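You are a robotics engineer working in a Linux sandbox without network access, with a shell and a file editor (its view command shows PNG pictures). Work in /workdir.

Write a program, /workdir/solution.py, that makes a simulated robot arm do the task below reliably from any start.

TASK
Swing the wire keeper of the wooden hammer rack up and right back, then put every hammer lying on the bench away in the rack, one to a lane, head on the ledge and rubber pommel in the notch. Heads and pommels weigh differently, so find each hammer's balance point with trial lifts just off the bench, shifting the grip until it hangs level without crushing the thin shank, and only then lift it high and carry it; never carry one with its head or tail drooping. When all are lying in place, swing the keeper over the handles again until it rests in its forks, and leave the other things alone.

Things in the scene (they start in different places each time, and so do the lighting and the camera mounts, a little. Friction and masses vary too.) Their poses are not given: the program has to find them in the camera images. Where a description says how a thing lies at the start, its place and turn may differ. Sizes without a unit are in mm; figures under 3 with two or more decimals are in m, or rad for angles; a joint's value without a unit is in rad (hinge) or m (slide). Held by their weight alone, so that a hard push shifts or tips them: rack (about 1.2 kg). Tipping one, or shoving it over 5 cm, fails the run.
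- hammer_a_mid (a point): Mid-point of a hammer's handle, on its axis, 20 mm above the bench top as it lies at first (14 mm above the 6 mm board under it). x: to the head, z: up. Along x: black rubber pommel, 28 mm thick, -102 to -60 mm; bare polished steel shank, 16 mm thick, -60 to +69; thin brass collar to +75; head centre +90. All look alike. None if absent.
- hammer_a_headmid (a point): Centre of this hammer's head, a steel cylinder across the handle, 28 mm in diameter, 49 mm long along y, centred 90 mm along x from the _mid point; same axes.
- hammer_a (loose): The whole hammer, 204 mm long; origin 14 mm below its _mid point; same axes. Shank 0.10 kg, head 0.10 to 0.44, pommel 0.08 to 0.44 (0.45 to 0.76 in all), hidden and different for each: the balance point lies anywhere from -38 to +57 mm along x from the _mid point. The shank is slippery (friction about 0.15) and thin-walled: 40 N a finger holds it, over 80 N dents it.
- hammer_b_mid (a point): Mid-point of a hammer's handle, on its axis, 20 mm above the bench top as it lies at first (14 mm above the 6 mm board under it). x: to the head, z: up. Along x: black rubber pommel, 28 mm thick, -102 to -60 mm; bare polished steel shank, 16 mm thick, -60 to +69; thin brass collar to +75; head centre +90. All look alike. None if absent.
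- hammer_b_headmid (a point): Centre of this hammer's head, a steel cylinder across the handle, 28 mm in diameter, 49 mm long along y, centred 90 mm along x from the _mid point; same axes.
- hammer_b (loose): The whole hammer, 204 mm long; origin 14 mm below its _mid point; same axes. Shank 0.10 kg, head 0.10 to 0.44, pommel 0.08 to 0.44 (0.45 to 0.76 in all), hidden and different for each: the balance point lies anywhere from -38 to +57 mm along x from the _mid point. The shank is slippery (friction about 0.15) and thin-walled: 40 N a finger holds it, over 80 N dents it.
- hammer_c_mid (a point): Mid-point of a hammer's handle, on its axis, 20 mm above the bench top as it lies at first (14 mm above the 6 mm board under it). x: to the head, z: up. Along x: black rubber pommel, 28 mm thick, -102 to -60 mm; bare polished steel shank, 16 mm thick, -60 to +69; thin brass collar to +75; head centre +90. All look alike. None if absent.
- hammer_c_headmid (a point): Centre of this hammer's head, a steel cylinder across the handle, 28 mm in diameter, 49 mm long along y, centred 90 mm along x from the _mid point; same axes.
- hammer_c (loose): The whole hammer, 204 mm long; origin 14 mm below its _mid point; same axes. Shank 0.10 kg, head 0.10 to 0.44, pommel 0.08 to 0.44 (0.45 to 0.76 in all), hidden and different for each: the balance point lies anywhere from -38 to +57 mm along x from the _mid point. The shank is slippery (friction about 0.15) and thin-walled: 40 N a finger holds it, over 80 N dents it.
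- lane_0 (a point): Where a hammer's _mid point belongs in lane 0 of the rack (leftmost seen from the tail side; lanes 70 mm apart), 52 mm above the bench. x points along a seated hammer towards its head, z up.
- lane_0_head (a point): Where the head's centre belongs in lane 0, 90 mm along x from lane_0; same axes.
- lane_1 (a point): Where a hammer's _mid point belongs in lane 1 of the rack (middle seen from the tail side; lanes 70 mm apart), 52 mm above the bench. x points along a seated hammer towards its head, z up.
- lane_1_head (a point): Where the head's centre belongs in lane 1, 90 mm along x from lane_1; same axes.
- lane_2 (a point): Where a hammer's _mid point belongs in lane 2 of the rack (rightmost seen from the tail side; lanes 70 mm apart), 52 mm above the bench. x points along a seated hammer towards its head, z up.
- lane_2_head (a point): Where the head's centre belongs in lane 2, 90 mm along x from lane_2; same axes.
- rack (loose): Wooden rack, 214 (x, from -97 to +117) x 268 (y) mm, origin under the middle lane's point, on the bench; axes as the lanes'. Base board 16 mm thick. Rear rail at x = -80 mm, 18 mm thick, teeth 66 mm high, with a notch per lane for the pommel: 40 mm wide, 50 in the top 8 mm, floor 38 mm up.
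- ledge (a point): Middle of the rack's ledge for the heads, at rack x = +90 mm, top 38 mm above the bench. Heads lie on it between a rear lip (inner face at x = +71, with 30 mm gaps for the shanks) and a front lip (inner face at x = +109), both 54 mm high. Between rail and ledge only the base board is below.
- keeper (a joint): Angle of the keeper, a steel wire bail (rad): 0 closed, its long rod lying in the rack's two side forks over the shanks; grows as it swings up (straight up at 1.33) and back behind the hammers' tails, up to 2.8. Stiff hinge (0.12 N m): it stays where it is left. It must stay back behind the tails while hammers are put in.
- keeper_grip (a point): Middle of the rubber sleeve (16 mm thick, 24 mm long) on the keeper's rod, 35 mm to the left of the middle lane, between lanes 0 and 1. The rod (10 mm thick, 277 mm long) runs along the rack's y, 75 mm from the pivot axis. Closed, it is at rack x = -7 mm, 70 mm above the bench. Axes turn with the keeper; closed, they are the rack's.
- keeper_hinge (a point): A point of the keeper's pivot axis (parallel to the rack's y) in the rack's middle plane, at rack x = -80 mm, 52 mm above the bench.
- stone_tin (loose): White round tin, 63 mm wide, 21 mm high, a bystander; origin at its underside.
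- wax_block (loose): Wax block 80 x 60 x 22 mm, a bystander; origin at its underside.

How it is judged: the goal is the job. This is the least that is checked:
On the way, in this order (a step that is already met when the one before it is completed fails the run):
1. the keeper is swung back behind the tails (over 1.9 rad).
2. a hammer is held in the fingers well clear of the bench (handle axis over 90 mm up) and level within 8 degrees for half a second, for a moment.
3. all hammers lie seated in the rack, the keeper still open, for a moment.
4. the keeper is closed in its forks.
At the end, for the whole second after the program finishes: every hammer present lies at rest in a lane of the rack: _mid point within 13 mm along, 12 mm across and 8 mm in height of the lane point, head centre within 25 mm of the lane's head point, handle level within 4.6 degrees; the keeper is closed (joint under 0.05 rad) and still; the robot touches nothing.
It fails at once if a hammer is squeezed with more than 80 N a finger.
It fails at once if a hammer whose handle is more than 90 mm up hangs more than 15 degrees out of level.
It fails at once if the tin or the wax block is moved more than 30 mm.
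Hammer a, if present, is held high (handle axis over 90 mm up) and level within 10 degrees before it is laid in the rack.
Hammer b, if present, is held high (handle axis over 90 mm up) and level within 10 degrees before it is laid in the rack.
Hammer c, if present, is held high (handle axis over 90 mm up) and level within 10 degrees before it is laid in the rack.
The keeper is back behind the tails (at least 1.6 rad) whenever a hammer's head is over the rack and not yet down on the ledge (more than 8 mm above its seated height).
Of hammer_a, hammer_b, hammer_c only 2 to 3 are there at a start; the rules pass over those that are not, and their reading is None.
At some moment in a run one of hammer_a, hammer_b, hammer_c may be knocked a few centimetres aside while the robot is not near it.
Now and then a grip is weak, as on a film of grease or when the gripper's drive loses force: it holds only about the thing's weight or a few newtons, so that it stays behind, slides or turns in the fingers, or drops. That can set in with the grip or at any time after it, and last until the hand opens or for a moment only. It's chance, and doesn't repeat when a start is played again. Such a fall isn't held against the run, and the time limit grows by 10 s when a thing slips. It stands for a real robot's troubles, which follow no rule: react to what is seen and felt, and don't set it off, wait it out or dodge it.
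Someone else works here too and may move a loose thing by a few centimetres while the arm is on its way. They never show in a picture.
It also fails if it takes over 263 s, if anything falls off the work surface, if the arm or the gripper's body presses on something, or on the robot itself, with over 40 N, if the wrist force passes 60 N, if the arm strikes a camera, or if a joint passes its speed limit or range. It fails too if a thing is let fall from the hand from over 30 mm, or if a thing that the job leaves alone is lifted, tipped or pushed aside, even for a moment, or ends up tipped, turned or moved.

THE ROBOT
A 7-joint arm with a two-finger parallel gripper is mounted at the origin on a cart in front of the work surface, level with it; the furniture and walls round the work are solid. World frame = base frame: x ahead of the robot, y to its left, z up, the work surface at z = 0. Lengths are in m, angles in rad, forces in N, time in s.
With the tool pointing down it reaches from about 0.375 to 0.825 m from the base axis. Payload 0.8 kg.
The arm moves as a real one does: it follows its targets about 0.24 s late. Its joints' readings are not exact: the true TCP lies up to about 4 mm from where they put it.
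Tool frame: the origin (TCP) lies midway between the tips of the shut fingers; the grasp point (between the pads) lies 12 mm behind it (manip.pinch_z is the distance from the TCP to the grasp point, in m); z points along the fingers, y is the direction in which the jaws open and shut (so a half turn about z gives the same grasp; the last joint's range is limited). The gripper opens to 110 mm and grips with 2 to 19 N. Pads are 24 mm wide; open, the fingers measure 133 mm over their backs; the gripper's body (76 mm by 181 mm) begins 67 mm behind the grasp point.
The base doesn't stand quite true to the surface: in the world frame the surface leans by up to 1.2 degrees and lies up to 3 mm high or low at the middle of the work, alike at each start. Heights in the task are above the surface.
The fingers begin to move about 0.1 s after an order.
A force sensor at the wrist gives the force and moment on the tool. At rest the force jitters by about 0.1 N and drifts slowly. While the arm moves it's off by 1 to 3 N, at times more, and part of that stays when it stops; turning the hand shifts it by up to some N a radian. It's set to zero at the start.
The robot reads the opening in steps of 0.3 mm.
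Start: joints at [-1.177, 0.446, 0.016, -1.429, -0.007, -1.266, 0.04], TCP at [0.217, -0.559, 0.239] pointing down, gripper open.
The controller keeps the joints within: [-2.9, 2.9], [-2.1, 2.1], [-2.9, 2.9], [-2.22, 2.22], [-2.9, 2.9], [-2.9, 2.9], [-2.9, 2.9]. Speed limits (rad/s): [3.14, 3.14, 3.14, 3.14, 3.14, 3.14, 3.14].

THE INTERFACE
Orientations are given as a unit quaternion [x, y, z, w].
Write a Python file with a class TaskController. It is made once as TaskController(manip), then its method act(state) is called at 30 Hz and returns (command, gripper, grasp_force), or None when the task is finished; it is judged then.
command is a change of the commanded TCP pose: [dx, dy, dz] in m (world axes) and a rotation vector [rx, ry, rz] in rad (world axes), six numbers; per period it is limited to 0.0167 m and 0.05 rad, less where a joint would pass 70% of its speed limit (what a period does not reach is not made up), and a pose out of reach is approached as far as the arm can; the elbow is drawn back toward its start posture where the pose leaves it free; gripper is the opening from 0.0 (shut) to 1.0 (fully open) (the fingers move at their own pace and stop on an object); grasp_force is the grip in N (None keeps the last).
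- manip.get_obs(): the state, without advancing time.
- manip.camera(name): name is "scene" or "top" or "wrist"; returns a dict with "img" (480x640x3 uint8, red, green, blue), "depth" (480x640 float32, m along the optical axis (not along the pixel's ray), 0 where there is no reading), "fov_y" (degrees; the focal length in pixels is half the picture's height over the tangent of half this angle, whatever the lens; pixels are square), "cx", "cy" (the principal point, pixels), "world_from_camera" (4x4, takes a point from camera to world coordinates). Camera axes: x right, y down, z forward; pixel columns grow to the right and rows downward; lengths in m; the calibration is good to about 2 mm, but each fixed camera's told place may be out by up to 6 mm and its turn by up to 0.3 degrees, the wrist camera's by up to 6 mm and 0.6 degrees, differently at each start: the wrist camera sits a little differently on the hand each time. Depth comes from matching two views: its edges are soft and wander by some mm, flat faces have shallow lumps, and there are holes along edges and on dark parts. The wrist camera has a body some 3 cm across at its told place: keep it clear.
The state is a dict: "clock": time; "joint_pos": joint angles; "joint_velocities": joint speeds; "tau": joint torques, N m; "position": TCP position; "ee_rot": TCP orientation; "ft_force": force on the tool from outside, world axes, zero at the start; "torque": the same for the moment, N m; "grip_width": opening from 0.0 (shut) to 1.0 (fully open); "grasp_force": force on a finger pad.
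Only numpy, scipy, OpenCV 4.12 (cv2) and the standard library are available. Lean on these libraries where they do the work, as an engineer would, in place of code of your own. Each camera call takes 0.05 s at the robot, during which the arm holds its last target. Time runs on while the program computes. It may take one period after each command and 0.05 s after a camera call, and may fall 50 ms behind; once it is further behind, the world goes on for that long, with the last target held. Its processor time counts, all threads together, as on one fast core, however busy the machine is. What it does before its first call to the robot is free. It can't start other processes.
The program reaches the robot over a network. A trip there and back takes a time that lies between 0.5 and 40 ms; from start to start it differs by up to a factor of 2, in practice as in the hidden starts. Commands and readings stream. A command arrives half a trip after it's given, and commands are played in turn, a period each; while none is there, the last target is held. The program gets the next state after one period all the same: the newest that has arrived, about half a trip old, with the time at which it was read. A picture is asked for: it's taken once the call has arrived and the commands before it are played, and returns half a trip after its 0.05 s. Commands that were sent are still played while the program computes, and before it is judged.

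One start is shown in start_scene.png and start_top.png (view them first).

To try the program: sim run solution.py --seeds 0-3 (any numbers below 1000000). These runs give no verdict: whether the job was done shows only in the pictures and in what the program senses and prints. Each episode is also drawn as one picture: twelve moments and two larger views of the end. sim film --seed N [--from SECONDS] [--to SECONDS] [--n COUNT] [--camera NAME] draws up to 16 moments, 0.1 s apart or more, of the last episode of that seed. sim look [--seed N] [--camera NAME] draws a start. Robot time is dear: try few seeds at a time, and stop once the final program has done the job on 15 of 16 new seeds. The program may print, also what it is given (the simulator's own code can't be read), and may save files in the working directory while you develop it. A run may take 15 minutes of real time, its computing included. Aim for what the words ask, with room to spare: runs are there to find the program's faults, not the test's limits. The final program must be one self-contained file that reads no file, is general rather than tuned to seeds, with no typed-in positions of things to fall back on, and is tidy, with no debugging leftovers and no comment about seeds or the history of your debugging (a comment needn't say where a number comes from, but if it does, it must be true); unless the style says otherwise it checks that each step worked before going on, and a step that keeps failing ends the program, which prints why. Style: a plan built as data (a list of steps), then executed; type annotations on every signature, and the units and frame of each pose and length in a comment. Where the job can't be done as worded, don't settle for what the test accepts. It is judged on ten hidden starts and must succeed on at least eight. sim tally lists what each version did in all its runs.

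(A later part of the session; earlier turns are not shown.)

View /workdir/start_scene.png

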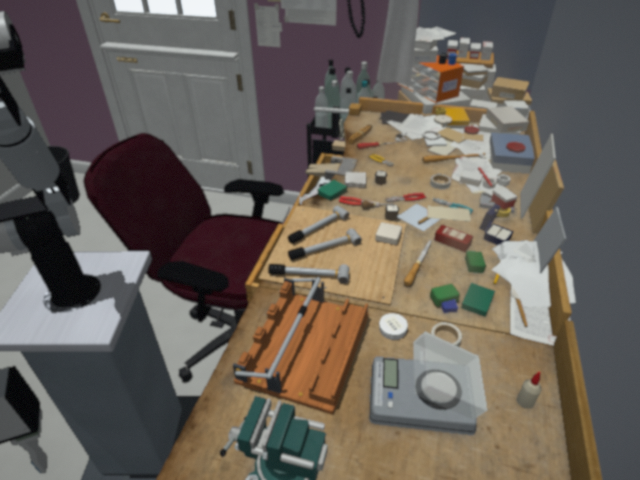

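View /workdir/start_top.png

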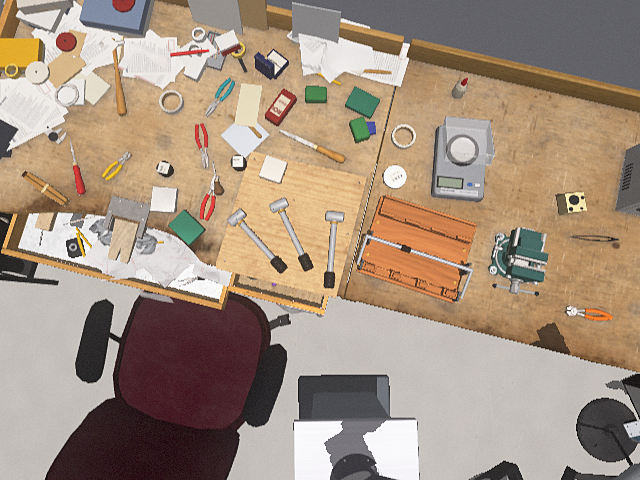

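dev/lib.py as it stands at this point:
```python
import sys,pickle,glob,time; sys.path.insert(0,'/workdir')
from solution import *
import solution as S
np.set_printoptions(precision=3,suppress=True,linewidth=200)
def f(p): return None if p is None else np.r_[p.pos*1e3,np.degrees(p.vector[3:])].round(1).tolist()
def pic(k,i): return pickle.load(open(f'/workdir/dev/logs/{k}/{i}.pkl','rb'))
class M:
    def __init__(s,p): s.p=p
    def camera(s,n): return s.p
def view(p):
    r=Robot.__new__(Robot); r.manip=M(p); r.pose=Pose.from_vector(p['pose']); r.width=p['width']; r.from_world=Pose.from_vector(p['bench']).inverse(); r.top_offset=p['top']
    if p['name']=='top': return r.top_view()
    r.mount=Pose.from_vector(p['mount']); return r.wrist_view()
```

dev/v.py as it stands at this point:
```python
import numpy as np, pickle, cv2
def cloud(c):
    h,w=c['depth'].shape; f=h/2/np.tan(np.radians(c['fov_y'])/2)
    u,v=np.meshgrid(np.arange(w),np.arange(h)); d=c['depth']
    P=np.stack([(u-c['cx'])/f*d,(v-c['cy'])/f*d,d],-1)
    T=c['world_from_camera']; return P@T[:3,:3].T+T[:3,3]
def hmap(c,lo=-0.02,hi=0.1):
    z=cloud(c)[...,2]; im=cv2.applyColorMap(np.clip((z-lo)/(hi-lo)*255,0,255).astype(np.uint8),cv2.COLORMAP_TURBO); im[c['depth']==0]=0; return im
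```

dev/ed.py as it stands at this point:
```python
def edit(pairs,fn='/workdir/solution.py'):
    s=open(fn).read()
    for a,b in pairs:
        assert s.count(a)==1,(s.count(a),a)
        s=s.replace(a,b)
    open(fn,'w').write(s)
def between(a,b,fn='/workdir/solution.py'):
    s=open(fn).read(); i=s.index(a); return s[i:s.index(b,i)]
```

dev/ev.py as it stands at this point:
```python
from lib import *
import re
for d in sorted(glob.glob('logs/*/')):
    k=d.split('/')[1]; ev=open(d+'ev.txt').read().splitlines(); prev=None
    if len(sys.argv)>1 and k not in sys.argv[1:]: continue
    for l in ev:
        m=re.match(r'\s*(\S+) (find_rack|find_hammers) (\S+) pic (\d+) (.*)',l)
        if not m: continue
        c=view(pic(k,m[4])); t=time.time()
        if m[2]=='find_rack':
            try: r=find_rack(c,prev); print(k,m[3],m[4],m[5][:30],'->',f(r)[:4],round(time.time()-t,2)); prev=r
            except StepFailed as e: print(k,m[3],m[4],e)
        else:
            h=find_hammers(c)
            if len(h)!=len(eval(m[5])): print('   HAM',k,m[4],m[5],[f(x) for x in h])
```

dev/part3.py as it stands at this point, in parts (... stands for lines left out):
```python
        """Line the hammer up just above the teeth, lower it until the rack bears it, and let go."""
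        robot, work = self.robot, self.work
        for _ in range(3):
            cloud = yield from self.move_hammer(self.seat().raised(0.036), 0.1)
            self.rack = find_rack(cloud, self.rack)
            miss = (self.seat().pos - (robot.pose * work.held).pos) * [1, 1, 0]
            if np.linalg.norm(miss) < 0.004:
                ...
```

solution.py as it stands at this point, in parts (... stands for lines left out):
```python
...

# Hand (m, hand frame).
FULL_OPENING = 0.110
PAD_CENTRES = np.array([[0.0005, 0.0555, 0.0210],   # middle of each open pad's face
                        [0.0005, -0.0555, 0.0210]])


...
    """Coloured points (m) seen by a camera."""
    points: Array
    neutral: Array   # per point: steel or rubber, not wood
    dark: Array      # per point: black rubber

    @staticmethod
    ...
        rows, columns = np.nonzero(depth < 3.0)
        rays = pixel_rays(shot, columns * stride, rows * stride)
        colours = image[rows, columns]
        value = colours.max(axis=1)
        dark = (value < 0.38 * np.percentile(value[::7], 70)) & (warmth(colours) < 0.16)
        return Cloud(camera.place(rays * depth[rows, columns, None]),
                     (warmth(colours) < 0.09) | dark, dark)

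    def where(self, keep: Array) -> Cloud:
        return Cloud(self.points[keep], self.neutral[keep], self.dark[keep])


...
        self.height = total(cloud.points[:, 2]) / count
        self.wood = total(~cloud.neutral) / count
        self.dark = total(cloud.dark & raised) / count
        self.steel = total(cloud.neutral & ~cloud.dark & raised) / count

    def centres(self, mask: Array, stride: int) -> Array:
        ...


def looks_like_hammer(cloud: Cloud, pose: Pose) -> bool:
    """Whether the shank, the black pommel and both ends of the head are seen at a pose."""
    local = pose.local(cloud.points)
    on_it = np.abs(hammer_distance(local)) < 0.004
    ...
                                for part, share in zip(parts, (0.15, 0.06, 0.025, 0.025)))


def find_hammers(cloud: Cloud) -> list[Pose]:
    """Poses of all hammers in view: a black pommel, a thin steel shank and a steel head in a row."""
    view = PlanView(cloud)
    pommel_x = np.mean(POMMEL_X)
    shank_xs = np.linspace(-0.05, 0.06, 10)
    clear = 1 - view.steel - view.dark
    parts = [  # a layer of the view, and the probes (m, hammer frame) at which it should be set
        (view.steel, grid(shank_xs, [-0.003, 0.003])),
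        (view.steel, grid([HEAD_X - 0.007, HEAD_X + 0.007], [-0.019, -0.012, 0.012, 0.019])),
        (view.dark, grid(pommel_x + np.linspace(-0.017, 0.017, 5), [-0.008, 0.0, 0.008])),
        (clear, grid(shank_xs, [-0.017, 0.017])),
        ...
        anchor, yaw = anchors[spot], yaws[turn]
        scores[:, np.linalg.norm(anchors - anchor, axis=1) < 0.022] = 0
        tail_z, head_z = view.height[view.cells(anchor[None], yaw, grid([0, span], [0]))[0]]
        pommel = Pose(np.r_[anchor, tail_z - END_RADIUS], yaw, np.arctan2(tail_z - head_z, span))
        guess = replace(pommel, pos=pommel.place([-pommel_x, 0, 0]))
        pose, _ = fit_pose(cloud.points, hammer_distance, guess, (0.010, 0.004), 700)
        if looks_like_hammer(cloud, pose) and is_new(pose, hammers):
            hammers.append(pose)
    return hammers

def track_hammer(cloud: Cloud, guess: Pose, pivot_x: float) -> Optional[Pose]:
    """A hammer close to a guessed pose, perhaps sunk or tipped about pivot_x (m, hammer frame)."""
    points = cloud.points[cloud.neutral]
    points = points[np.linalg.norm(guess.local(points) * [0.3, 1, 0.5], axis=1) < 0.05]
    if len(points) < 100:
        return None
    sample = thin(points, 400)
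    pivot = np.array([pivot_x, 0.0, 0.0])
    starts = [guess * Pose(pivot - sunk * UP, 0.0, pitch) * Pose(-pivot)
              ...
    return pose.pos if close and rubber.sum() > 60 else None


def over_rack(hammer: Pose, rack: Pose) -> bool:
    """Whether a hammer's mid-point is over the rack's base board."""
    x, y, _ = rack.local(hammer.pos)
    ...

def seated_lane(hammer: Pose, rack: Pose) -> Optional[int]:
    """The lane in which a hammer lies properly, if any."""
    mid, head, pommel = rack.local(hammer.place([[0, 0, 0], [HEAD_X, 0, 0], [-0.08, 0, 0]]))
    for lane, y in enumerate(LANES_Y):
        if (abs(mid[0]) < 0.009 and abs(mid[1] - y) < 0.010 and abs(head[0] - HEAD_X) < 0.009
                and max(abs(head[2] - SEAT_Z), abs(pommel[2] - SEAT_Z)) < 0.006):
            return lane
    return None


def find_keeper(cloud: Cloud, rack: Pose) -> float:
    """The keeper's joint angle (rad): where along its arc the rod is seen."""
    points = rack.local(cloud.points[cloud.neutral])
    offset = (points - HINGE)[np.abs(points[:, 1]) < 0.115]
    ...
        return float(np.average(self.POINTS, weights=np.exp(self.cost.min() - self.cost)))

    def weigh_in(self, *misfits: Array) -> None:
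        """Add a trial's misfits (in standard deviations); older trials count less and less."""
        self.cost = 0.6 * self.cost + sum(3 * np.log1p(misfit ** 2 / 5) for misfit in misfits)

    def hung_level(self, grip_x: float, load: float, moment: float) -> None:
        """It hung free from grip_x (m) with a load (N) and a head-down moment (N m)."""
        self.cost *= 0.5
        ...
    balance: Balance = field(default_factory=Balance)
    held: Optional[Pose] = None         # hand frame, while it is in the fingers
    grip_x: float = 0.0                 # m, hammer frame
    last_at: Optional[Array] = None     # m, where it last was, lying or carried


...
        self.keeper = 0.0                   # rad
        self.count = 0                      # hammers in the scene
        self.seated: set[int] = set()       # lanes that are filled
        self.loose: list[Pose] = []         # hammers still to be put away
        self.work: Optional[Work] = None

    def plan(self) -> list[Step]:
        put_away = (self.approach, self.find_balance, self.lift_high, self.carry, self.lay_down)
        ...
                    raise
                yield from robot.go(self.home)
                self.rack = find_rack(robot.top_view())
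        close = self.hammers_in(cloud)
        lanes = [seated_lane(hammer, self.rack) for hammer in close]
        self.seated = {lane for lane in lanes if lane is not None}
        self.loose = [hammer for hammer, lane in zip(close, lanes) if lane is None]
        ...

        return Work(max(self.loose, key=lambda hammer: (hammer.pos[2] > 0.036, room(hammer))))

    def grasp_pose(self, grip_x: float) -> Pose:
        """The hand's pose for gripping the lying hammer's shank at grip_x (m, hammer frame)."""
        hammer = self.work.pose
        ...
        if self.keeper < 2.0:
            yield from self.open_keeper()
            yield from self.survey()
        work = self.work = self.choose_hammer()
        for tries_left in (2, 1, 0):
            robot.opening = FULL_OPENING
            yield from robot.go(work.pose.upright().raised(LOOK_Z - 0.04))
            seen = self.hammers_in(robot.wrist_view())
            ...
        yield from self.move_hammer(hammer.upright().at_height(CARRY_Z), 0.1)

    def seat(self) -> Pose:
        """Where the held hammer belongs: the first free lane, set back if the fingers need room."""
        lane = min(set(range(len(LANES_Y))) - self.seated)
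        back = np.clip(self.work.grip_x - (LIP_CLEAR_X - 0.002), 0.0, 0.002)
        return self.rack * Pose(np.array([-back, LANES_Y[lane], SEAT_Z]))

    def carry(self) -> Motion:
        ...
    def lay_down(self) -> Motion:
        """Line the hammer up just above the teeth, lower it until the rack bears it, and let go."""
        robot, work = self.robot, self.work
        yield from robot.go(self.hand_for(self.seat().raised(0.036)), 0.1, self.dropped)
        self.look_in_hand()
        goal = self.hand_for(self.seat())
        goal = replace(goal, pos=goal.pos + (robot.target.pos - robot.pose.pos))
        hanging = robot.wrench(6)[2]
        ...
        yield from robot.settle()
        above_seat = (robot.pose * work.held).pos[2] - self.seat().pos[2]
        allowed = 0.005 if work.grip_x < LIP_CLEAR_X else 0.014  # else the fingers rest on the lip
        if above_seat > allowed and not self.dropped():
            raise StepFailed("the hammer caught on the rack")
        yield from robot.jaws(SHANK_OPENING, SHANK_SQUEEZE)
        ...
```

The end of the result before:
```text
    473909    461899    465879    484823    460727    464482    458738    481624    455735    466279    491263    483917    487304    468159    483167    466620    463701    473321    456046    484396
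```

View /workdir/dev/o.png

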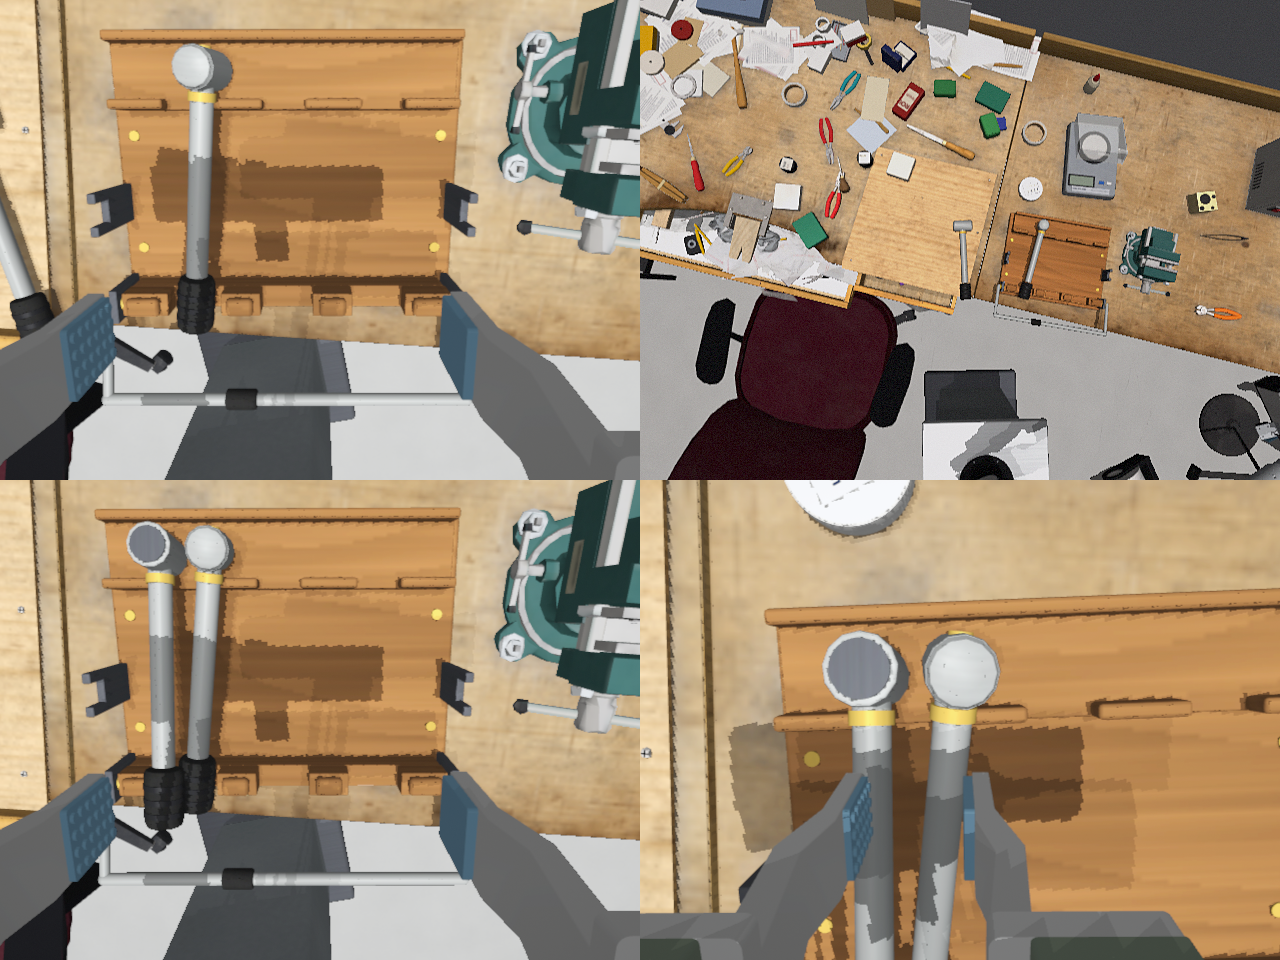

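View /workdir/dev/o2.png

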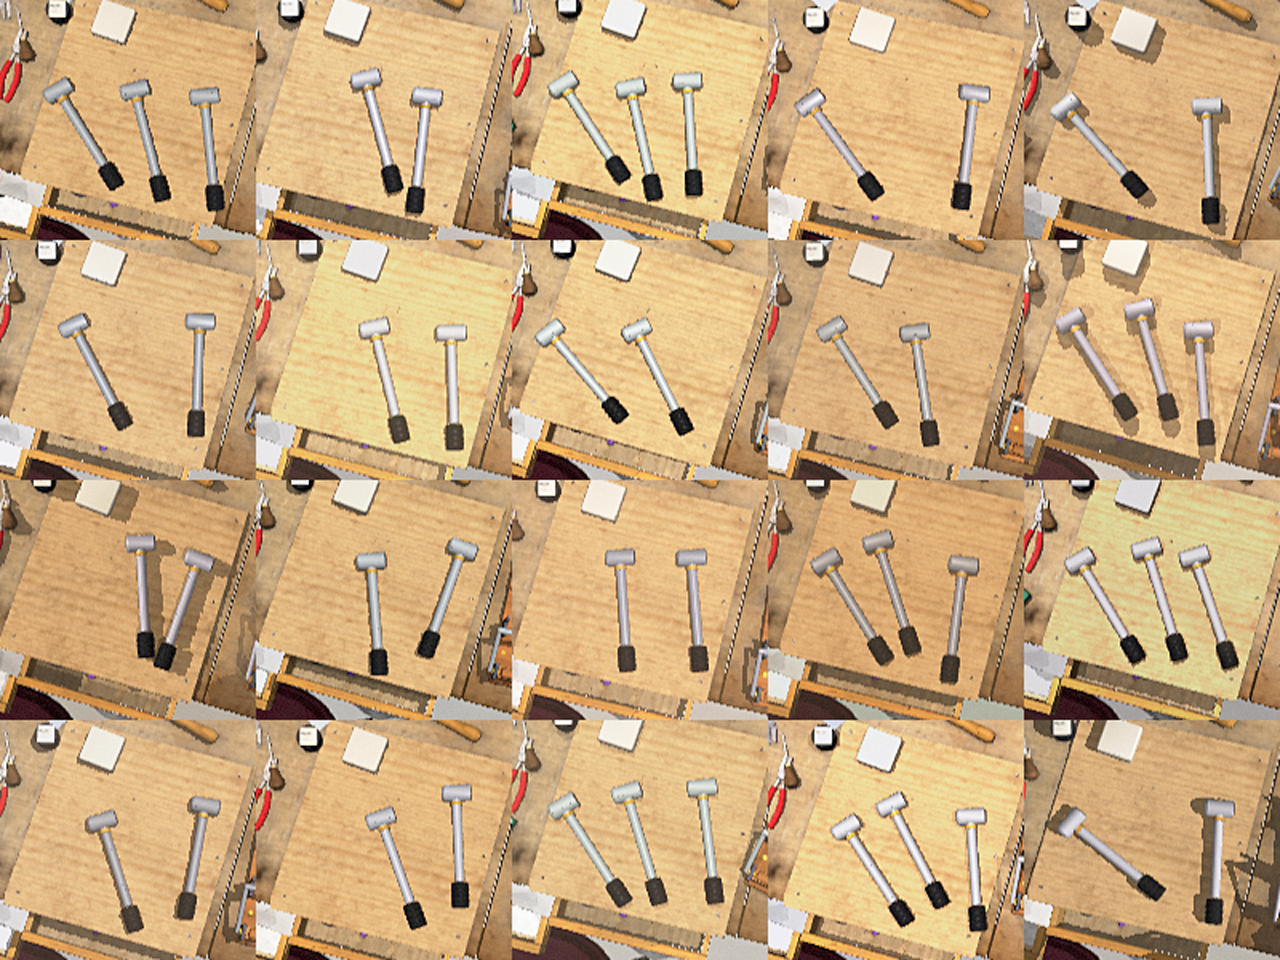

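```bash
cd /workdir/dev; cat > col.py <<'E'
from lib import *
def hand(st): return Pose.of(st['position'],Rotation.from_quat(st['ee_rot']).as_matrix()@np.diag([1,-1,-1.]))
def stats(name,img,masks):
    w=warmth(img);v=img.max(-1).astype(float);ref=np.percentile(v,70);ch=(img[...,0].astype(float)-img[...,2])/ref
    print(name,int(ref),' | '.join(f"{n} v{np.percentile(v[m]/ref,q).round(2)} w{np.percentile(w[m],q).round(2)} c{np.percentile(ch[m],q).round(2)}" for n,m,q in masks if m.sum()>10))
from v import cloud
ms=[]
for g in sorted(glob.glob('starts/*')):
    d=pickle.load(open(g,'rb'));c=d['top'];B,h=measure_bench(c);P=B.local(cloud(c).reshape(-1,3)).reshape(480,640,3);z=P[...,2]-h
    roi=np.zeros((480,640),bool);roi[195:295,240:345]=1
    img=c['img'];v=img.max(-1);ref=np.percentile(v,70)
    up=roi&(z>.014)&(z<.05); er=lambda m:cv2.erode(m.astype(np.uint8),np.ones((3,3)))>0
    pom=er(up&(v<.5*ref)); st=er(up&(warmth(img)<.15)&(v>.5*ref)); wood=roi&(abs(z)<.008)
    told=hand(d['st']).inverse()*camera_pose(d['wrist']); m=measure_wrist_mount(d['wrist'],told); ms.append((m.pos-told.pos)*1e3)
    stats(g[7:13],img,[('pom',pom,[50,90]),('steel',st,[50,90]),('wood',wood,[3,50])])
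ms=np.array(ms);print(ms.mean(0),ms.std(0),ms.min(0),ms.max(0))
for k,i in ((458836,9),(458836,21),(485678,17),(484391,9),(461261,9),(486145,33),(460053,9)):
    p=pic(k,i);img=p['img'];z=(Pose.from_vector(p['pose'])*Pose.from_vector(p['mount'])).place(pixel_rays(p,*np.meshgrid(np.arange(640),np.arange(480)))*p['depth'][...,None])[...,2]
    v=img.max(-1);ref=np.percentile(v,70);w=warmth(img);er=lambda m:cv2.erode(m.astype(np.uint8),np.ones((7,7)))>0
    stats(f'{k} {i}',img,[('pom',er((z>.02)&(z<.075)&(v<.45*ref)&(w<.27)),[50,95]),('rack',er((z>.014)&(z<.06)&(w>.27)),[1,50]),('board',(abs(z-.006)<.006)&(w>.1),[1,50])])
E
python3 col.py
```

```text
455735 193 pom v[0.19 0.24] w[0.   0.06] c[0.   0.02] | steel v[0.98 1.12] w[-0.01 -0.  ] c[-0.02 -0.01] | wood v[1.03 1.17] w[0.24 0.27] c[0.46 0.51]
456046 201 pom v[0.2  0.26] w[-0.02  0.02] c[-0.01  0.01] | steel v[1.13 1.25] w[-0.01 -0.  ] c[-0.03 -0.  ] | wood v[0.85 1.16] w[0.2  0.23] c[0.33 0.44]
458738 208 pom v[0.2  0.25] w[-0.01  0.03] c[-0.    0.01] | steel v[1.1  1.16] w[-0.  0.] c[-0.  0.] | wood v[0.92 1.15] w[0.19 0.24] c[0.37 0.45]
460727 210 pom v[0.19 0.25] w[0.01 0.08] c[0.   0.03] | steel v[1.  1.1] w[-0.  0.] c[-0.  0.] | wood v[1.04 1.12] w[0.23 0.26] c[0.43 0.47]
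461899 200 pom v[0.18 0.21] w[-0.01  0.03] c[-0.    0.02] | steel v[1.05 1.12] w[-0.  0.] c[-0.    0.01] | wood v[0.7  1.11] w[0.24 0.26] c[0.3  0.47]
463701 194 pom v[0.31 0.38] w[0.1  0.15] c[0.06 0.08] | steel v[1.05 1.2 ] w[-0.02 -0.01] c[-0.05 -0.03] | wood v[0.98 1.17] w[0.21 0.24] c[0.41 0.46]
464482 212 pom v[0.37 0.44] w[0.15 0.18] c[0.1  0.12] | steel v[1.09 1.14] w[0.01 0.02] c[0.02 0.04] | wood v[1.08 1.11] w[0.18 0.22] c[0.34 0.4 ]
465879 202 pom v[0.17 0.28] w[-0.01  0.05] c[-0.    0.02] | steel v[1.15 1.24] w[-0.  0.] c[-0.01  0.  ] | wood v[1.   1.18] w[0.21 0.24] c[0.42 0.46]
466279 192 pom v[0.35 0.38] w[0.15 0.18] c[0.09 0.11] | steel v[1.01 1.15] w[0.02 0.03] c[0.04 0.06] | wood v[1.01 1.16] w[0.24 0.26] c[0.44 0.49]
466620 212 pom v[0.35 0.37] w[0.15 0.18] c[0.09 0.11] | steel v[1.01 1.09] w[0.01 0.03] c[0.03 0.05] | wood v[0.7 1.1] w[0.22 0.25] c[0.29 0.44]
468159 184 pom v[0.19 0.24] w[0.   0.08] c[0.   0.03] | steel v[1.01 1.12] w[0.01 0.02] c[0.03 0.04] | wood v[0.69 1.15] w[0.26 0.29] c[0.32 0.53]
473321 189 pom v[0.19 0.23] w[-0.02  0.05] c[-0.01  0.02] | steel v[1.08 1.18] w[-0.01 -0.01] c[-0.03 -0.02] | wood v[0.83 1.19] w[0.24 0.27] c[0.37 0.51]
473909 209 pom v[0.35 0.38] w[0.14 0.18] c[0.09 0.11] | steel v[0.9  1.05] w[0.   0.01] c[0.   0.01] | wood v[0.85 1.11] w[0.23 0.26] c[0.35 0.46]
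481624 182 pom v[0.36 0.4 ] w[0.17 0.21] c[0.12 0.14] | steel v[1.01 1.19] w[0.05 0.06] c[0.09 0.11] | wood v[0.89 1.21] w[0.28 0.3 ] c[0.44 0.58]
483167 200 pom v[0.19 0.27] w[0.01 0.1 ] c[0.   0.04] | steel v[1.12 1.14] w[0.   0.01] c[0.   0.02] | wood v[0.88 1.11] w[0.16 0.21] c[0.31 0.38]
483917 193 pom v[0.37 0.41] w[0.14 0.17] c[0.1  0.11] | steel v[0.96 1.08] w[0.   0.01] c[0.01 0.03] | wood v[0.95 1.18] w[0.22 0.25] c[0.36 0.48]
484396 203 pom v[0.19 0.23] w[0.01 0.06] c[0.   0.02] | steel v[1.04 1.18] w[-0.01 -0.  ] c[-0.02 -0.  ] | wood v[1.04 1.12] w[0.25 0.27] c[0.46 0.49]
484823 200 pom v[0.35 0.4 ] w[0.12 0.16] c[0.08 0.1 ] | steel v[1.09 1.18] w[0.   0.01] c[0.   0.02] | wood v[1.03 1.15] w[0.22 0.24] c[0.42 0.46]
487304 213 pom v[0.18 0.27] w[0.   0.05] c[0.   0.02] | steel v[1.11 1.18] w[-0.  0.] c[-0.01  0.  ] | wood v[1.01 1.12] w[0.19 0.23] c[0.36 0.44]
491263 185 pom v[0.22 0.26] w[0.   0.04] c[0.   0.02] | steel v[1.1  1.22] w[-0.01 -0.  ] c[-0.02 -0.01] | wood v[0.56 1.15] w[0.23 0.26] c[0.23 0.49]
p0.pkl 207 pom v[0.18 0.22] w[0.01 0.08] c[0.   0.03] | steel v[0.91 0.99] w[0.02 0.02] c[0.03 0.04] | wood v[0.77 1.12] w[0.25 0.28] c[0.33 0.5 ]
p1.pkl 199 pom v[0.21 0.33] w[-0.02  0.02] c[-0.01  0.01] | steel v[0.98 1.18] w[0.   0.01] c[0.   0.02] | wood v[1.06 1.16] w[0.22 0.24] c[0.43 0.46]
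p2.pkl 201 pom v[0.21 0.25] w[0.   0.05] c[0.   0.02] | steel v[1.   1.19] w[-0.  0.] c[-0.01  0.  ] | wood v[1.06 1.14] w[0.23 0.25] c[0.44 0.47]
p3.pkl 208 pom v[0.18 0.29] w[0.01 0.07] c[0.   0.02] | steel v[0.98 1.16] w[0.01 0.02] c[0.02 0.03] | wood v[0.58 1.12] w[0.23 0.26] c[0.26 0.47]
p4.pkl 208 pom v[0.18 0.28] w[0.02 0.08] c[0.   0.03] | steel v[1.08 1.16] w[0.01 0.02] c[0.02 0.05] | wood v[0.88 1.12] w[0.19 0.24] c[0.36 0.43]
p5.pkl 208 pom v[0.18 0.23] w[-0.01  0.04] c[-0.    0.01] | steel v[1.06 1.15] w[-0.01 -0.  ] c[-0.02 -0.01] | wood v[1.07 1.12] w[0.18 0.22] c[0.35 0.42]
[0.665 0.291 0.758] [2.69  2.334 2.622] [-4.694 -4.578 -3.116] [4.487 4.395 6.055]
458836 9 209 pom v[0.34 0.41] w[0.17 0.2 ] c[0.11 0.12] | rack v[0.46 0.8 ] w[0.34 0.41] c[0.28 0.48] | board v[0.52 1.  ] w[0.13 0.18] c[0.2  0.32]
458836 21 205 pom v[0.34 0.44] w[0.06 0.17] c[0.04 0.14] | rack v[0.51 0.98] w[0.31 0.37] c[0.28 0.54] | board v[0.59 1.  ] w[0.12 0.18] c[0.2  0.33]
485678 17 209 pom v[0.26 0.38] w[-0.05  0.07] c[-0.02  0.05] | rack v[0.37 0.92] w[0.35 0.37] c[0.22 0.51] | board v[0.53 1.  ] w[0.11 0.18] c[0.19 0.32]
484391 9 211 pom v[0.19 0.4 ] w[0.09 0.16] c[0.03 0.12] | rack v[0.48 0.9 ] w[0.33 0.4 ] c[0.26 0.53] | board v[0.56 1.02] w[0.17 0.2 ] c[0.22 0.35]
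461261 9 223 pom v[0.2  0.26] w[0.   0.02] c[0.   0.01] | rack v[0.63 0.78] w[0.39 0.45] c[0.41 0.5 ] | board v[0.47 1.  ] w[0.13 0.18] c[0.17 0.28]
486145 33 207 pom v[0.31 0.38] w[-0.03 -0.01] c[-0.01 -0.  ] | rack v[0.47 0.96] w[0.34 0.35] c[0.26 0.51] | board v[0.53 0.99] w[0.11 0.18] c[0.19 0.32]
460053 9 222 pom v[0.22 0.25] w[0.01 0.03] c[0.   0.01] | rack v[0.54 0.67] w[0.31 0.32] c[0.28 0.34] | board v[0.49 1.  ] w[0.15 0.19] c[0.22 0.31]
```

```bash
cd /workdir/dev; python3 - <<'E'
from ed import *
edit([
(between("        value = colours.max(axis=1)","    def where"),'''        value = colours.max(axis=1)
        lit = np.percentile(value[::7], 75)
        dark = (value < 0.5 * lit) & (colours[:, 0].astype(int) - colours[:, 2] < 0.16 * lit)
        return Cloud(camera.place(rays * depth[rows, columns, None]),
                     (warmth(colours) < 0.10) | dark, dark)

'''),
("dark: Array      # per point: black rubber","dark: Array      # per point: rubber, which looks black or dull brown"),
("self.steel = total(cloud.neutral & ~cloud.dark & raised) / count","self.neutral = total(cloud.neutral & raised) / count"),
("clear = 1 - view.steel - view.dark","clear = 1 - view.neutral"),
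("(view.steel, grid(shank_xs","(view.neutral, grid(shank_xs"),
("(view.steel, grid([HEAD_X - 0.007, HEAD_X + 0.007], [-0.019, -0.012, 0.012, 0.019]))","(view.neutral, grid([HEAD_X - 0.006, HEAD_X + 0.006], [-0.018, -0.010, 0.0, 0.010, 0.018]))"),
("[[0.0005, 0.0555, 0.0210],   # middle","[[0.0, 0.0555, 0.0203],   # middle"),("[0.0005, -0.0555, 0.0210]","[0.0, -0.0555, 0.0203]"),
(between('''    """Whether the shank, the black''',"def find_hammers"),'''    """Whether the shank, the dark pommel and the whole head are seen at a pose."""
    local = pose.local(cloud.points)
    on_it = np.abs(hammer_distance(local)) < 0.004
    (x, y, _), dark = local[on_it].T, cloud.dark[on_it]
    head = x > HEAD_X - END_RADIUS
    ends = [head & (y > 0.011), head & (y < -0.011)]
    if abs(np.sin(pose.roll)) > 0.5:  # standing on end, the head shows only its upper half
        ends = [ends[0] | ends[1]] * 2
    parts = [np.abs(x) < 0.055, dark & (x < POMMEL_X[1]), *ends]
    return len(x) > 100 and all(part.mean() > share
                                for part, share in zip(parts, (0.15, 0.06, 0.025, 0.025)))


'''),
(between("        pommel = Pose(np.r_[anchor, tail_z","        if looks_like"),'''        fits = []
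        for roll, head_top in ((0.0, END_RADIUS), (np.pi / 2, HEAD_HALF_LENGTH)):  # lying, on end
            pitch = np.arctan2(tail_z - END_RADIUS - head_z + head_top, span)
            pommel = Pose(np.r_[anchor, tail_z - END_RADIUS], yaw, pitch, roll)
            guess = replace(pommel, pos=pommel.place([-pommel_x, 0, 0]))
            fits.append(fit_pose(cloud.points, hammer_distance, guess, (0.010, 0.004), 500))
        pose, _ = max(fits, key=lambda fit: fit[1])
'''),
(between("    mid, head, pommel = rack.local","def find_keeper"),'''    mid, head, pommel = rack.local(hammer.place([[0, 0, 0], [HEAD_X, 0, 0], [-0.08, 0, 0]]))
    head_bottom = head[2] - head_drop(hammer)
    for lane, y in enumerate(LANES_Y):
        if (abs(mid[0]) < 0.009 and abs(mid[1] - y) < 0.009 and abs(pommel[2] - SEAT_Z) < 0.004
                and abs(head_bottom - (SEAT_Z - END_RADIUS)) < 0.004 and mid[2] < SEAT_Z + 0.0065):
            return lane
    return None


'''),
("def over_rack(",'''def head_drop(hammer: Pose) -> float:
    """How far (m) the head reaches below the handle's axis, given the hammer's roll."""
    return END_RADIUS * abs(np.cos(hammer.roll)) + HEAD_HALF_LENGTH * abs(np.sin(hammer.roll))


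def over_rack('''),
(between('''        """Add a trial's misfits''',"    def hung_level"),'''        """Add a trial's misfits (in standard deviations). Older trials fade, or go if refuted."""
        new = sum(3 * np.log1p(misfit ** 2 / 5) for misfit in misfits)
        both = 0.6 * (self.cost - self.cost.min()) + new
        self.cost = both if both.min() < new.min() + 5 else new

'''),
("        self.loose: list[Pose] = []         # hammers still to be put away\n","        self.loose: list[Pose] = []         # hammers still to be put away\n        self.on_rack = np.zeros((0, 3))     # m, points of steel or rubber seen over the lanes\n"),
("        close = self.hammers_in(cloud)\n","""        points = cloud.points[cloud.neutral]
        inside = np.abs(self.rack.local(points) - [0.0, 0.0, 0.06]) < [0.11, 0.105, 0.038]
        self.on_rack = points[inside.all(axis=1)]
        close = self.hammers_in(cloud)
"""),
("    last_at: Optional","    lane: int = 0\n    last_at: Optional"),
("        work = self.work = self.choose_hammer()\n","        work = self.work = self.choose_hammer()\n        work.lane = self.free_lane(work.pose)\n"),
("    def grasp_pose(",'''    def free_lane(self, hammer: Pose) -> int:
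        """The first lane with nothing lying in it or across it, but for this hammer."""
        others = self.on_rack[hammer_distance(hammer.local(self.on_rack)) > 0.015]
        across = self.rack.local(others)[:, 1]
        for lane, y in enumerate(LANES_Y):
            if lane not in self.seated and np.sum(np.abs(across - y) < 0.025) < 100:
                return lane
        raise StepFailed("no lane is free")

    def grasp_pose('''),
("""the first free lane, set back if the fingers need room.\"\"\"
        lane = min(set(range(len(LANES_Y))) - self.seated)
""","""in its lane, set back a little if the fingers need room.\"\"\"
"""),
("LANES_Y[lane], SEAT_Z","LANES_Y[self.work.lane], SEAT_Z"),
("""        yield from robot.go(self.hand_for(self.seat().raised(0.036)), 0.1, self.dropped)
        self.look_in_hand()
""","""        yield from self.move_hammer(self.seat().raised(0.036), 0.1)
"""),
("        if above_seat > allowed and","        allowed += head_drop(work.held) - END_RADIUS\n        if above_seat > allowed and"),
])
E
cat > ev0.py <<'E'
from lib import *
for g in sorted(glob.glob('starts/*')):
    d=pickle.load(open(g,'rb'));c=d['top'];B,h=measure_bench(c); cl=Cloud.of(c,(B.inverse()*camera_pose(c)).raised(-h),1)
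    r=find_rack(cl);t=time.time();hs=find_hammers(cl);print(g[7:13],f(r)[:4],len(hs),[f(x)[2:] for x in hs],round(time.time()-t,2))
E
OMP_NUM_THREADS=1 python3 ev0.py; OMP_NUM_THREADS=1 python3 ev.py | grep -E 'HAM|fit|view' | cut -c1-330
```

```text
455735 [600.1, -181.2, -1.2, -14.1] 4 [[14.6, 6.6, -1.4, 7.6], [14.9, 31.3, -1.1, -2.7], [13.2, 13.3, 0.1, 7.8], [54.7, -104.7, 4.0, -30.8]] 0.81
456046 [537.0, -179.3, -1.7, -8.7] 2 [[15.4, -7.3, -1.3, -6.1], [13.7, 13.1, 0.4, 4.4]] 0.55
458738 [584.9, -188.6, -1.9, -8.8] 3 [[15.8, 11.9, 0.6, -1.0], [15.1, 4.1, -1.4, 12.5], [12.6, 33.2, 0.9, 3.4]] 0.67
460727 [587.8, -198.0, -1.7, -13.3] 2 [[14.9, 35.2, 0.8, 1.4], [16.1, -9.3, 0.8, 0.5]] 0.48
461899 [557.7, -178.8, -2.9, -23.9] 2 [[14.7, 43.0, 1.5, -2.8], [13.6, 1.9, -0.4, 0.4]] 0.48
463701 [564.2, -182.3, -1.3, -22.5] 2 [[15.9, -3.4, -0.6, 8.0], [14.1, 25.6, -2.0, 17.9]] 0.49
464482 [586.9, -175.4, -1.3, -15.2] 2 [[15.4, 14.6, -0.2, -17.7], [15.0, 2.7, 0.2, 1.0]] 0.5
465879 [553.0, -181.1, -2.1, -13.4] 2 [[14.8, 41.8, 2.0, -2.8], [13.3, 28.5, -1.0, -1.9]] 0.45
466279 [540.9, -153.9, -2.1, -16.6] 2 [[15.9, 31.2, -1.7, -0.1], [11.9, 7.6, -0.9, -11.3]] 0.4
466620 [530.6, -177.4, -1.5, -11.4] 3 [[14.0, 34.3, -0.5, -4.3], [15.2, 5.3, 0.2, 2.2], [15.5, 17.5, -1.3, 0.9]] 0.57
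468159 [556.9, -202.7, -1.8, -11.4] 2 [[15.4, -18.8, -1.7, -14.7], [13.7, 3.7, -0.1, 3.1]] 0.65
473321 [565.9, -172.6, -0.6, -12.3] 2 [[15.5, -17.8, 0.8, -17.8], [15.6, 6.7, 0.7, 10.6]] 0.54
473909 [529.9, -181.4, -2.1, -10.7] 2 [[15.0, 4.3, 0.6, -3.1], [13.0, 3.0, -0.1, 158.2]] 0.32
481624 [538.9, -190.0, -1.0, -14.8] 3 [[12.9, 17.3, 0.5, -1.0], [12.9, 31.2, -0.2, 4.8], [12.5, -9.3, 0.3, -11.5]] 0.47
483167 [586.3, -175.9, -1.7, -8.2] 3 [[15.9, 17.4, 0.4, -14.7], [14.3, 17.1, -0.7, 16.8], [13.2, 33.1, 0.7, -11.3]] 0.65
483917 [569.4, -169.2, -2.2, -9.6] 2 [[14.6, -8.8, -0.9, -2.5], [14.5, 18.9, -1.1, -4.8]] 0.47
484396 [579.2, -195.6, -1.5, -19.8] 2 [[14.6, 18.7, -0.7, 10.0], [15.1, 1.4, -0.4, 12.0]] 0.41
484823 [581.9, -153.2, -1.3, -26.6] 3 [[13.9, 16.1, 0.2, -0.3], [14.5, 6.5, -0.7, 170.8], [14.5, 31.0, 0.4, -1.5]] 0.52
487304 [614.1, -168.9, -1.7, -7.7] 3 [[15.0, 27.6, -0.4, -5.4], [13.3, 5.5, -1.0, 150.7], [14.1, 35.1, -0.1, 3.3]] 0.67
491263 [562.5, -197.9, -1.5, -8.6] 2 [[15.5, -3.8, -0.7, -0.6], [14.6, 50.9, 0.9, -11.8]] 0.37
p0.pkl [553.3, -179.5, -1.8, -18.3] 3 [[14.9, 8.3, -1.2, 1.7], [15.0, 39.4, -0.6, -5.8], [14.8, -10.6, 0.8, -15.5]] 0.56
p1.pkl [542.8, -176.6, -1.9, -24.1] 2 [[14.6, 32.5, 0.4, -4.9], [15.3, 22.1, -0.7, 10.7]] 0.58
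p2.pkl [583.0, -172.0, -2.0, -9.6] 2 [[15.2, 24.8, 0.5, -0.9], [14.9, 7.7, -0.2, -0.5]] 0.51
p3.pkl [596.5, -177.0, -1.4, -9.6] 2 [[15.2, 16.2, -0.5, -9.4], [15.3, 40.7, 0.6, -0.7]] 0.61
p4.pkl [537.4, -188.0, -2.0, -17.5] 3 [[14.4, 13.6, 0.6, -8.2], [14.1, 39.2, 0.3, 7.5], [14.0, 1.0, -0.5, -10.3]] 0.72
p5.pkl [566.8, -177.7, -2.9, -24.4] 2 [[12.9, 21.7, 0.8, 9.0], [13.2, 42.1, 0.3, 5.6]] 0.48
   HAM 458836 7 [[380.8, -165.4, 56.7, -103.3, -0.8, 24.1]] []
   HAM 458836 9 [] [[605.1, 246.7, 22.0, 35.2, 0.1, -0.7], [610.0, 136.9, 21.7, 18.4, 0.1, 0.4]]
   HAM 458836 10 [] [[384.9, -165.8, 62.7, -114.1, -0.2, 30.9]]
   HAM 458836 12 [] [[604.8, 246.7, 22.0, 35.2, -0.0, -0.0], [609.7, 136.9, 21.8, 18.3, 0.1, -0.3]]
   HAM 458836 13 [] [[386.1, -164.9, 68.7, -111.1, -4.9, 69.6]]
   HAM 458836 15 [[567.8, 278.8, 21.9, 37.1, 0.1, -0.5]] [[567.7, 278.9, 22.0, 36.9, 0.1, -0.5], [609.4, 136.4, 21.8, 18.6, 0.1, 0.4]]
   HAM 458836 21 [[573.0, -110.6, 55.1, -18.1, -0.2, -0.1]] [[573.0, -110.5, 55.3, -18.2, -0.1, 0.5], [384.4, -163.0, 58.6, -114.9, 1.7, 52.0]]
   HAM 458836 23 [] [[591.2, 126.2, 22.4, 18.5, 0.1, -1.0]]
   HAM 458836 26 [] [[591.1, 126.4, 22.6, 18.6, 0.0, 0.2]]
   HAM 458836 29 [] [[591.2, 126.2, 22.5, 18.4, 0.2, -0.4]]
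   HAM 458836 32 [] [[591.4, 126.1, 22.5, 18.4, 0.1, -0.6]]
   HAM 458836 35 [] [[591.2, 126.3, 22.4, 18.5, 0.0, -0.4]]
   HAM 458836 36 [[573.3, -110.7, 55.2, -18.0, -0.1, 0.0]] [[573.2, -110.8, 55.3, -18.1, -0.2, 0.3], [392.2, -165.5, 65.8, -101.8, -1.0, 40.8]]
   HAM 460053 36 [[600.0, -105.2, 47.8, -11.2, 0.4, 8.7]] [[600.0, -104.8, 47.6, -11.2, 0.3, 8.6], [591.6, -168.7, 50.3, -10.6, -2.1, 84.6]]
   HAM 461261 7 [] [[370.6, -176.9, 53.7, -110.4, 7.0, 86.9]]
   HAM 461261 42 [[564.2, -125.1, 56.0, -18.3, 0.1, -0.2], [517.2, -250.1, 55.9, -18.3, 0.0, 0.2], [539.6, -183.5, 56.0, -18.4, 0.1, 0.6], [373.9, -173.9, 56.8, -105.9, 1.9, 29.6]] [[564.2, -125.2, 55.9, -18.4, 0.1, -0.1], [517.6, -250.0, 55.9, -18.1, 0.0, 179.6], [539.6, -183.6, 55.9, -18.5, 0.0, 0.2]]
   HAM 469050 2 [] [[639.3, 67.0, 12.5, 14.0, -0.2, 2.3], [602.1, 227.1, 15.1, 37.5, -1.0, 7.3]]
   HAM 484391 17 [[577.4, -114.7, 55.9, -19.1, 0.2, -0.8]] [[577.5, -114.6, 55.9, -19.0, 0.1, 0.4], [393.6, -163.5, 73.4, -117.6, -0.4, 56.0]]
   HAM 484391 28 [[575.7, -113.1, 47.7, -19.6, -1.0, 3.0], [615.1, 192.6, 15.1, 12.2, -0.8, -5.9], [551.2, -176.5, 47.1, -17.9, -1.8, 5.4]] [[575.8, -112.8, 47.6, -19.4, -1.0, 4.0], [615.0, 192.4, 14.6, 12.4, -0.4, -15.6]]
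   HAM 485678 17 [] [[553.8, -125.4, 59.8, -16.6, -2.7, -96.8]]
   HAM 485678 18 [[558.7, 46.8, 14.4, 0.5, -1.8, 2.3]] [[559.1, 46.6, 14.2, 1.3, -2.0, 3.1], [560.9, -128.5, 52.2, -17.5, -2.7, 57.0]]
   HAM 485678 19 [[557.6, 47.0, 16.9, 1.9, 0.8, -3.8]] [[557.5, 46.9, 16.6, 2.0, 0.7, -3.8], [559.7, -128.3, 52.3, -16.7, -2.7, 59.4]]
   HAM 485678 36 [[559.3, -130.8, 55.1, -14.5, -9.2, -1.5]] [[559.2, -129.7, 56.9, -16.7, -8.0, -1.3], [566.5, -111.2, 63.8, 167.0, 0.3, 126.8]]
   HAM 485678 37 [[558.3, -129.3, 54.6, -15.8, -7.5, -2.4]] [[556.9, -134.2, 52.0, -20.5, -3.2, 62.0], [560.5, -106.5, 61.9, -11.9, 5.6, 108.4], [566.5, -108.9, 62.6, 169.7, 0.1, 125.7]]
   HAM 485678 44 [[552.4, -126.3, 63.9, -13.9, -6.7, -4.1]] [[552.5, -126.7, 63.7, -14.0, -6.7, -3.8], [377.8, -192.8, 65.0, -107.3, 0.4, 77.3]]
   HAM 485678 45 [[560.3, -112.7, 65.1, -16.5, 3.5, -1.3]] [[562.0, -107.1, 61.5, -11.8, 5.2, 98.3], [558.7, -133.4, 53.5, -19.3, -3.2, 53.6], [565.6, -113.3, 66.5, 168.9, 2.2, -43.2]]
   HAM 485678 46 [[556.7, -129.4, 55.8, -16.1, -7.0, 2.4]] [[556.3, -134.7, 53.4, -18.5, -2.3, 56.7], [561.9, -107.0, 62.0, -12.7, 7.0, 101.2], [565.9, -109.5, 65.8, 170.1, -0.1, 128.1]]
   HAM 485678 47 [[551.9, -126.0, 63.8, -13.5, -6.7, -4.7]] [[551.0, -130.9, 59.7, -18.7, -2.7, 90.9], [555.0, -105.0, 70.0, -12.1, 6.0, 91.2]]
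   HAM 485678 53 [[552.7, -125.8, 64.1, -13.7, -6.5, -4.7]] [[552.6, -125.6, 64.1, -14.0, -6.4, -4.1], [379.0, -188.8, 65.6, -106.8, -0.6, -101.1]]
   HAM 485678 54 [[558.7, -128.8, 56.0, -15.1, -7.5, 0.6]] [[558.0, -132.9, 52.2, -19.1, -3.1, 75.9], [562.2, -107.3, 63.2, -11.0, 5.8, 110.6], [565.4, -112.0, 62.7, 168.8, -1.0, 122.5]]
   HAM 485678 55 [[556.7, -128.8, 54.2, -14.1, -9.1, 2.1]] [[557.1, -134.4, 50.9, -19.8, -4.3, 57.3], [561.5, -108.2, 62.0, -12.4, 4.9, 95.8], [564.5, -112.3, 63.9, 169.3, 1.6, 127.7]]
   HAM 485678 63 [[558.5, -129.3, 56.3, -15.6, -6.4, 5.1]] [[558.2, -129.7, 56.1, -15.4, -6.4, 4.9], [564.8, -111.9, 63.5, 169.2, 0.7, 124.3]]
   HAM 485678 64 [[557.3, -127.5, 60.5, -15.6, -5.5, -3.1]] [[557.5, -127.4, 61.4, -16.1, -4.8, -1.6], [567.1, -110.8, 60.5, 169.2, -0.1, 90.6]]
   HAM 486145 9 [[612.6, 246.1, 23.0, 32.3, 0.3, -0.1], [572.9, 158.8, 22.9, 22.0, 0.2, 0.5]] [[612.8, 246.1, 23.0, 32.2, 0.4, -0.5], [572.8, 158.4, 23.0, 21.8, 0.2, 0.8], [580.9, 162.4, 23.1, -158.1, -0.1, 98.7]]
   HAM 486145 17 [[566.0, -94.4, 55.4, -22.7, 0.3, -0.3]] [[566.1, -94.2, 55.4, -22.8, 0.3, 0.1], [384.1, -138.5, 65.5, -117.1, -3.7, 68.7]]
   HAM 486145 34 [[566.6, -104.2, 46.4, -23.0, 0.2, 0.1], [543.7, -173.5, 67.8, -21.2, -13.5, -50.3]] [[567.1, -103.7, 46.0, -22.8, 0.2, 1.5]]
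   HAM 486145 37 [[539.7, -164.7, 54.6, -22.3, 0.3, 0.0], [566.1, -94.3, 55.4, -22.7, 0.2, 0.6]] [[539.9, -164.7, 54.6, -22.5, 0.3, -0.7], [566.0, -94.2, 55.3, -22.7, 0.2, 0.6], [384.6, -140.1, 69.9, -116.4, -3.2, 68.0]]
   HAM 486145 38 [[566.6, -104.1, 46.4, -21.5, 0.2, -8.2]] [[566.9, -103.9, 46.2, -21.2, 0.3, -6.9], [539.2, -169.6, 51.2, -18.2, -4.7, 84.5]]
   HAM 486548 32 [[595.1, -110.4, 47.3, -26.1, -1.2, 11.4]] [[595.7, -110.9, 47.3, -26.1, -1.2, 10.1], [562.9, -173.8, 60.2, -22.8, -10.6, -43.3]]
```

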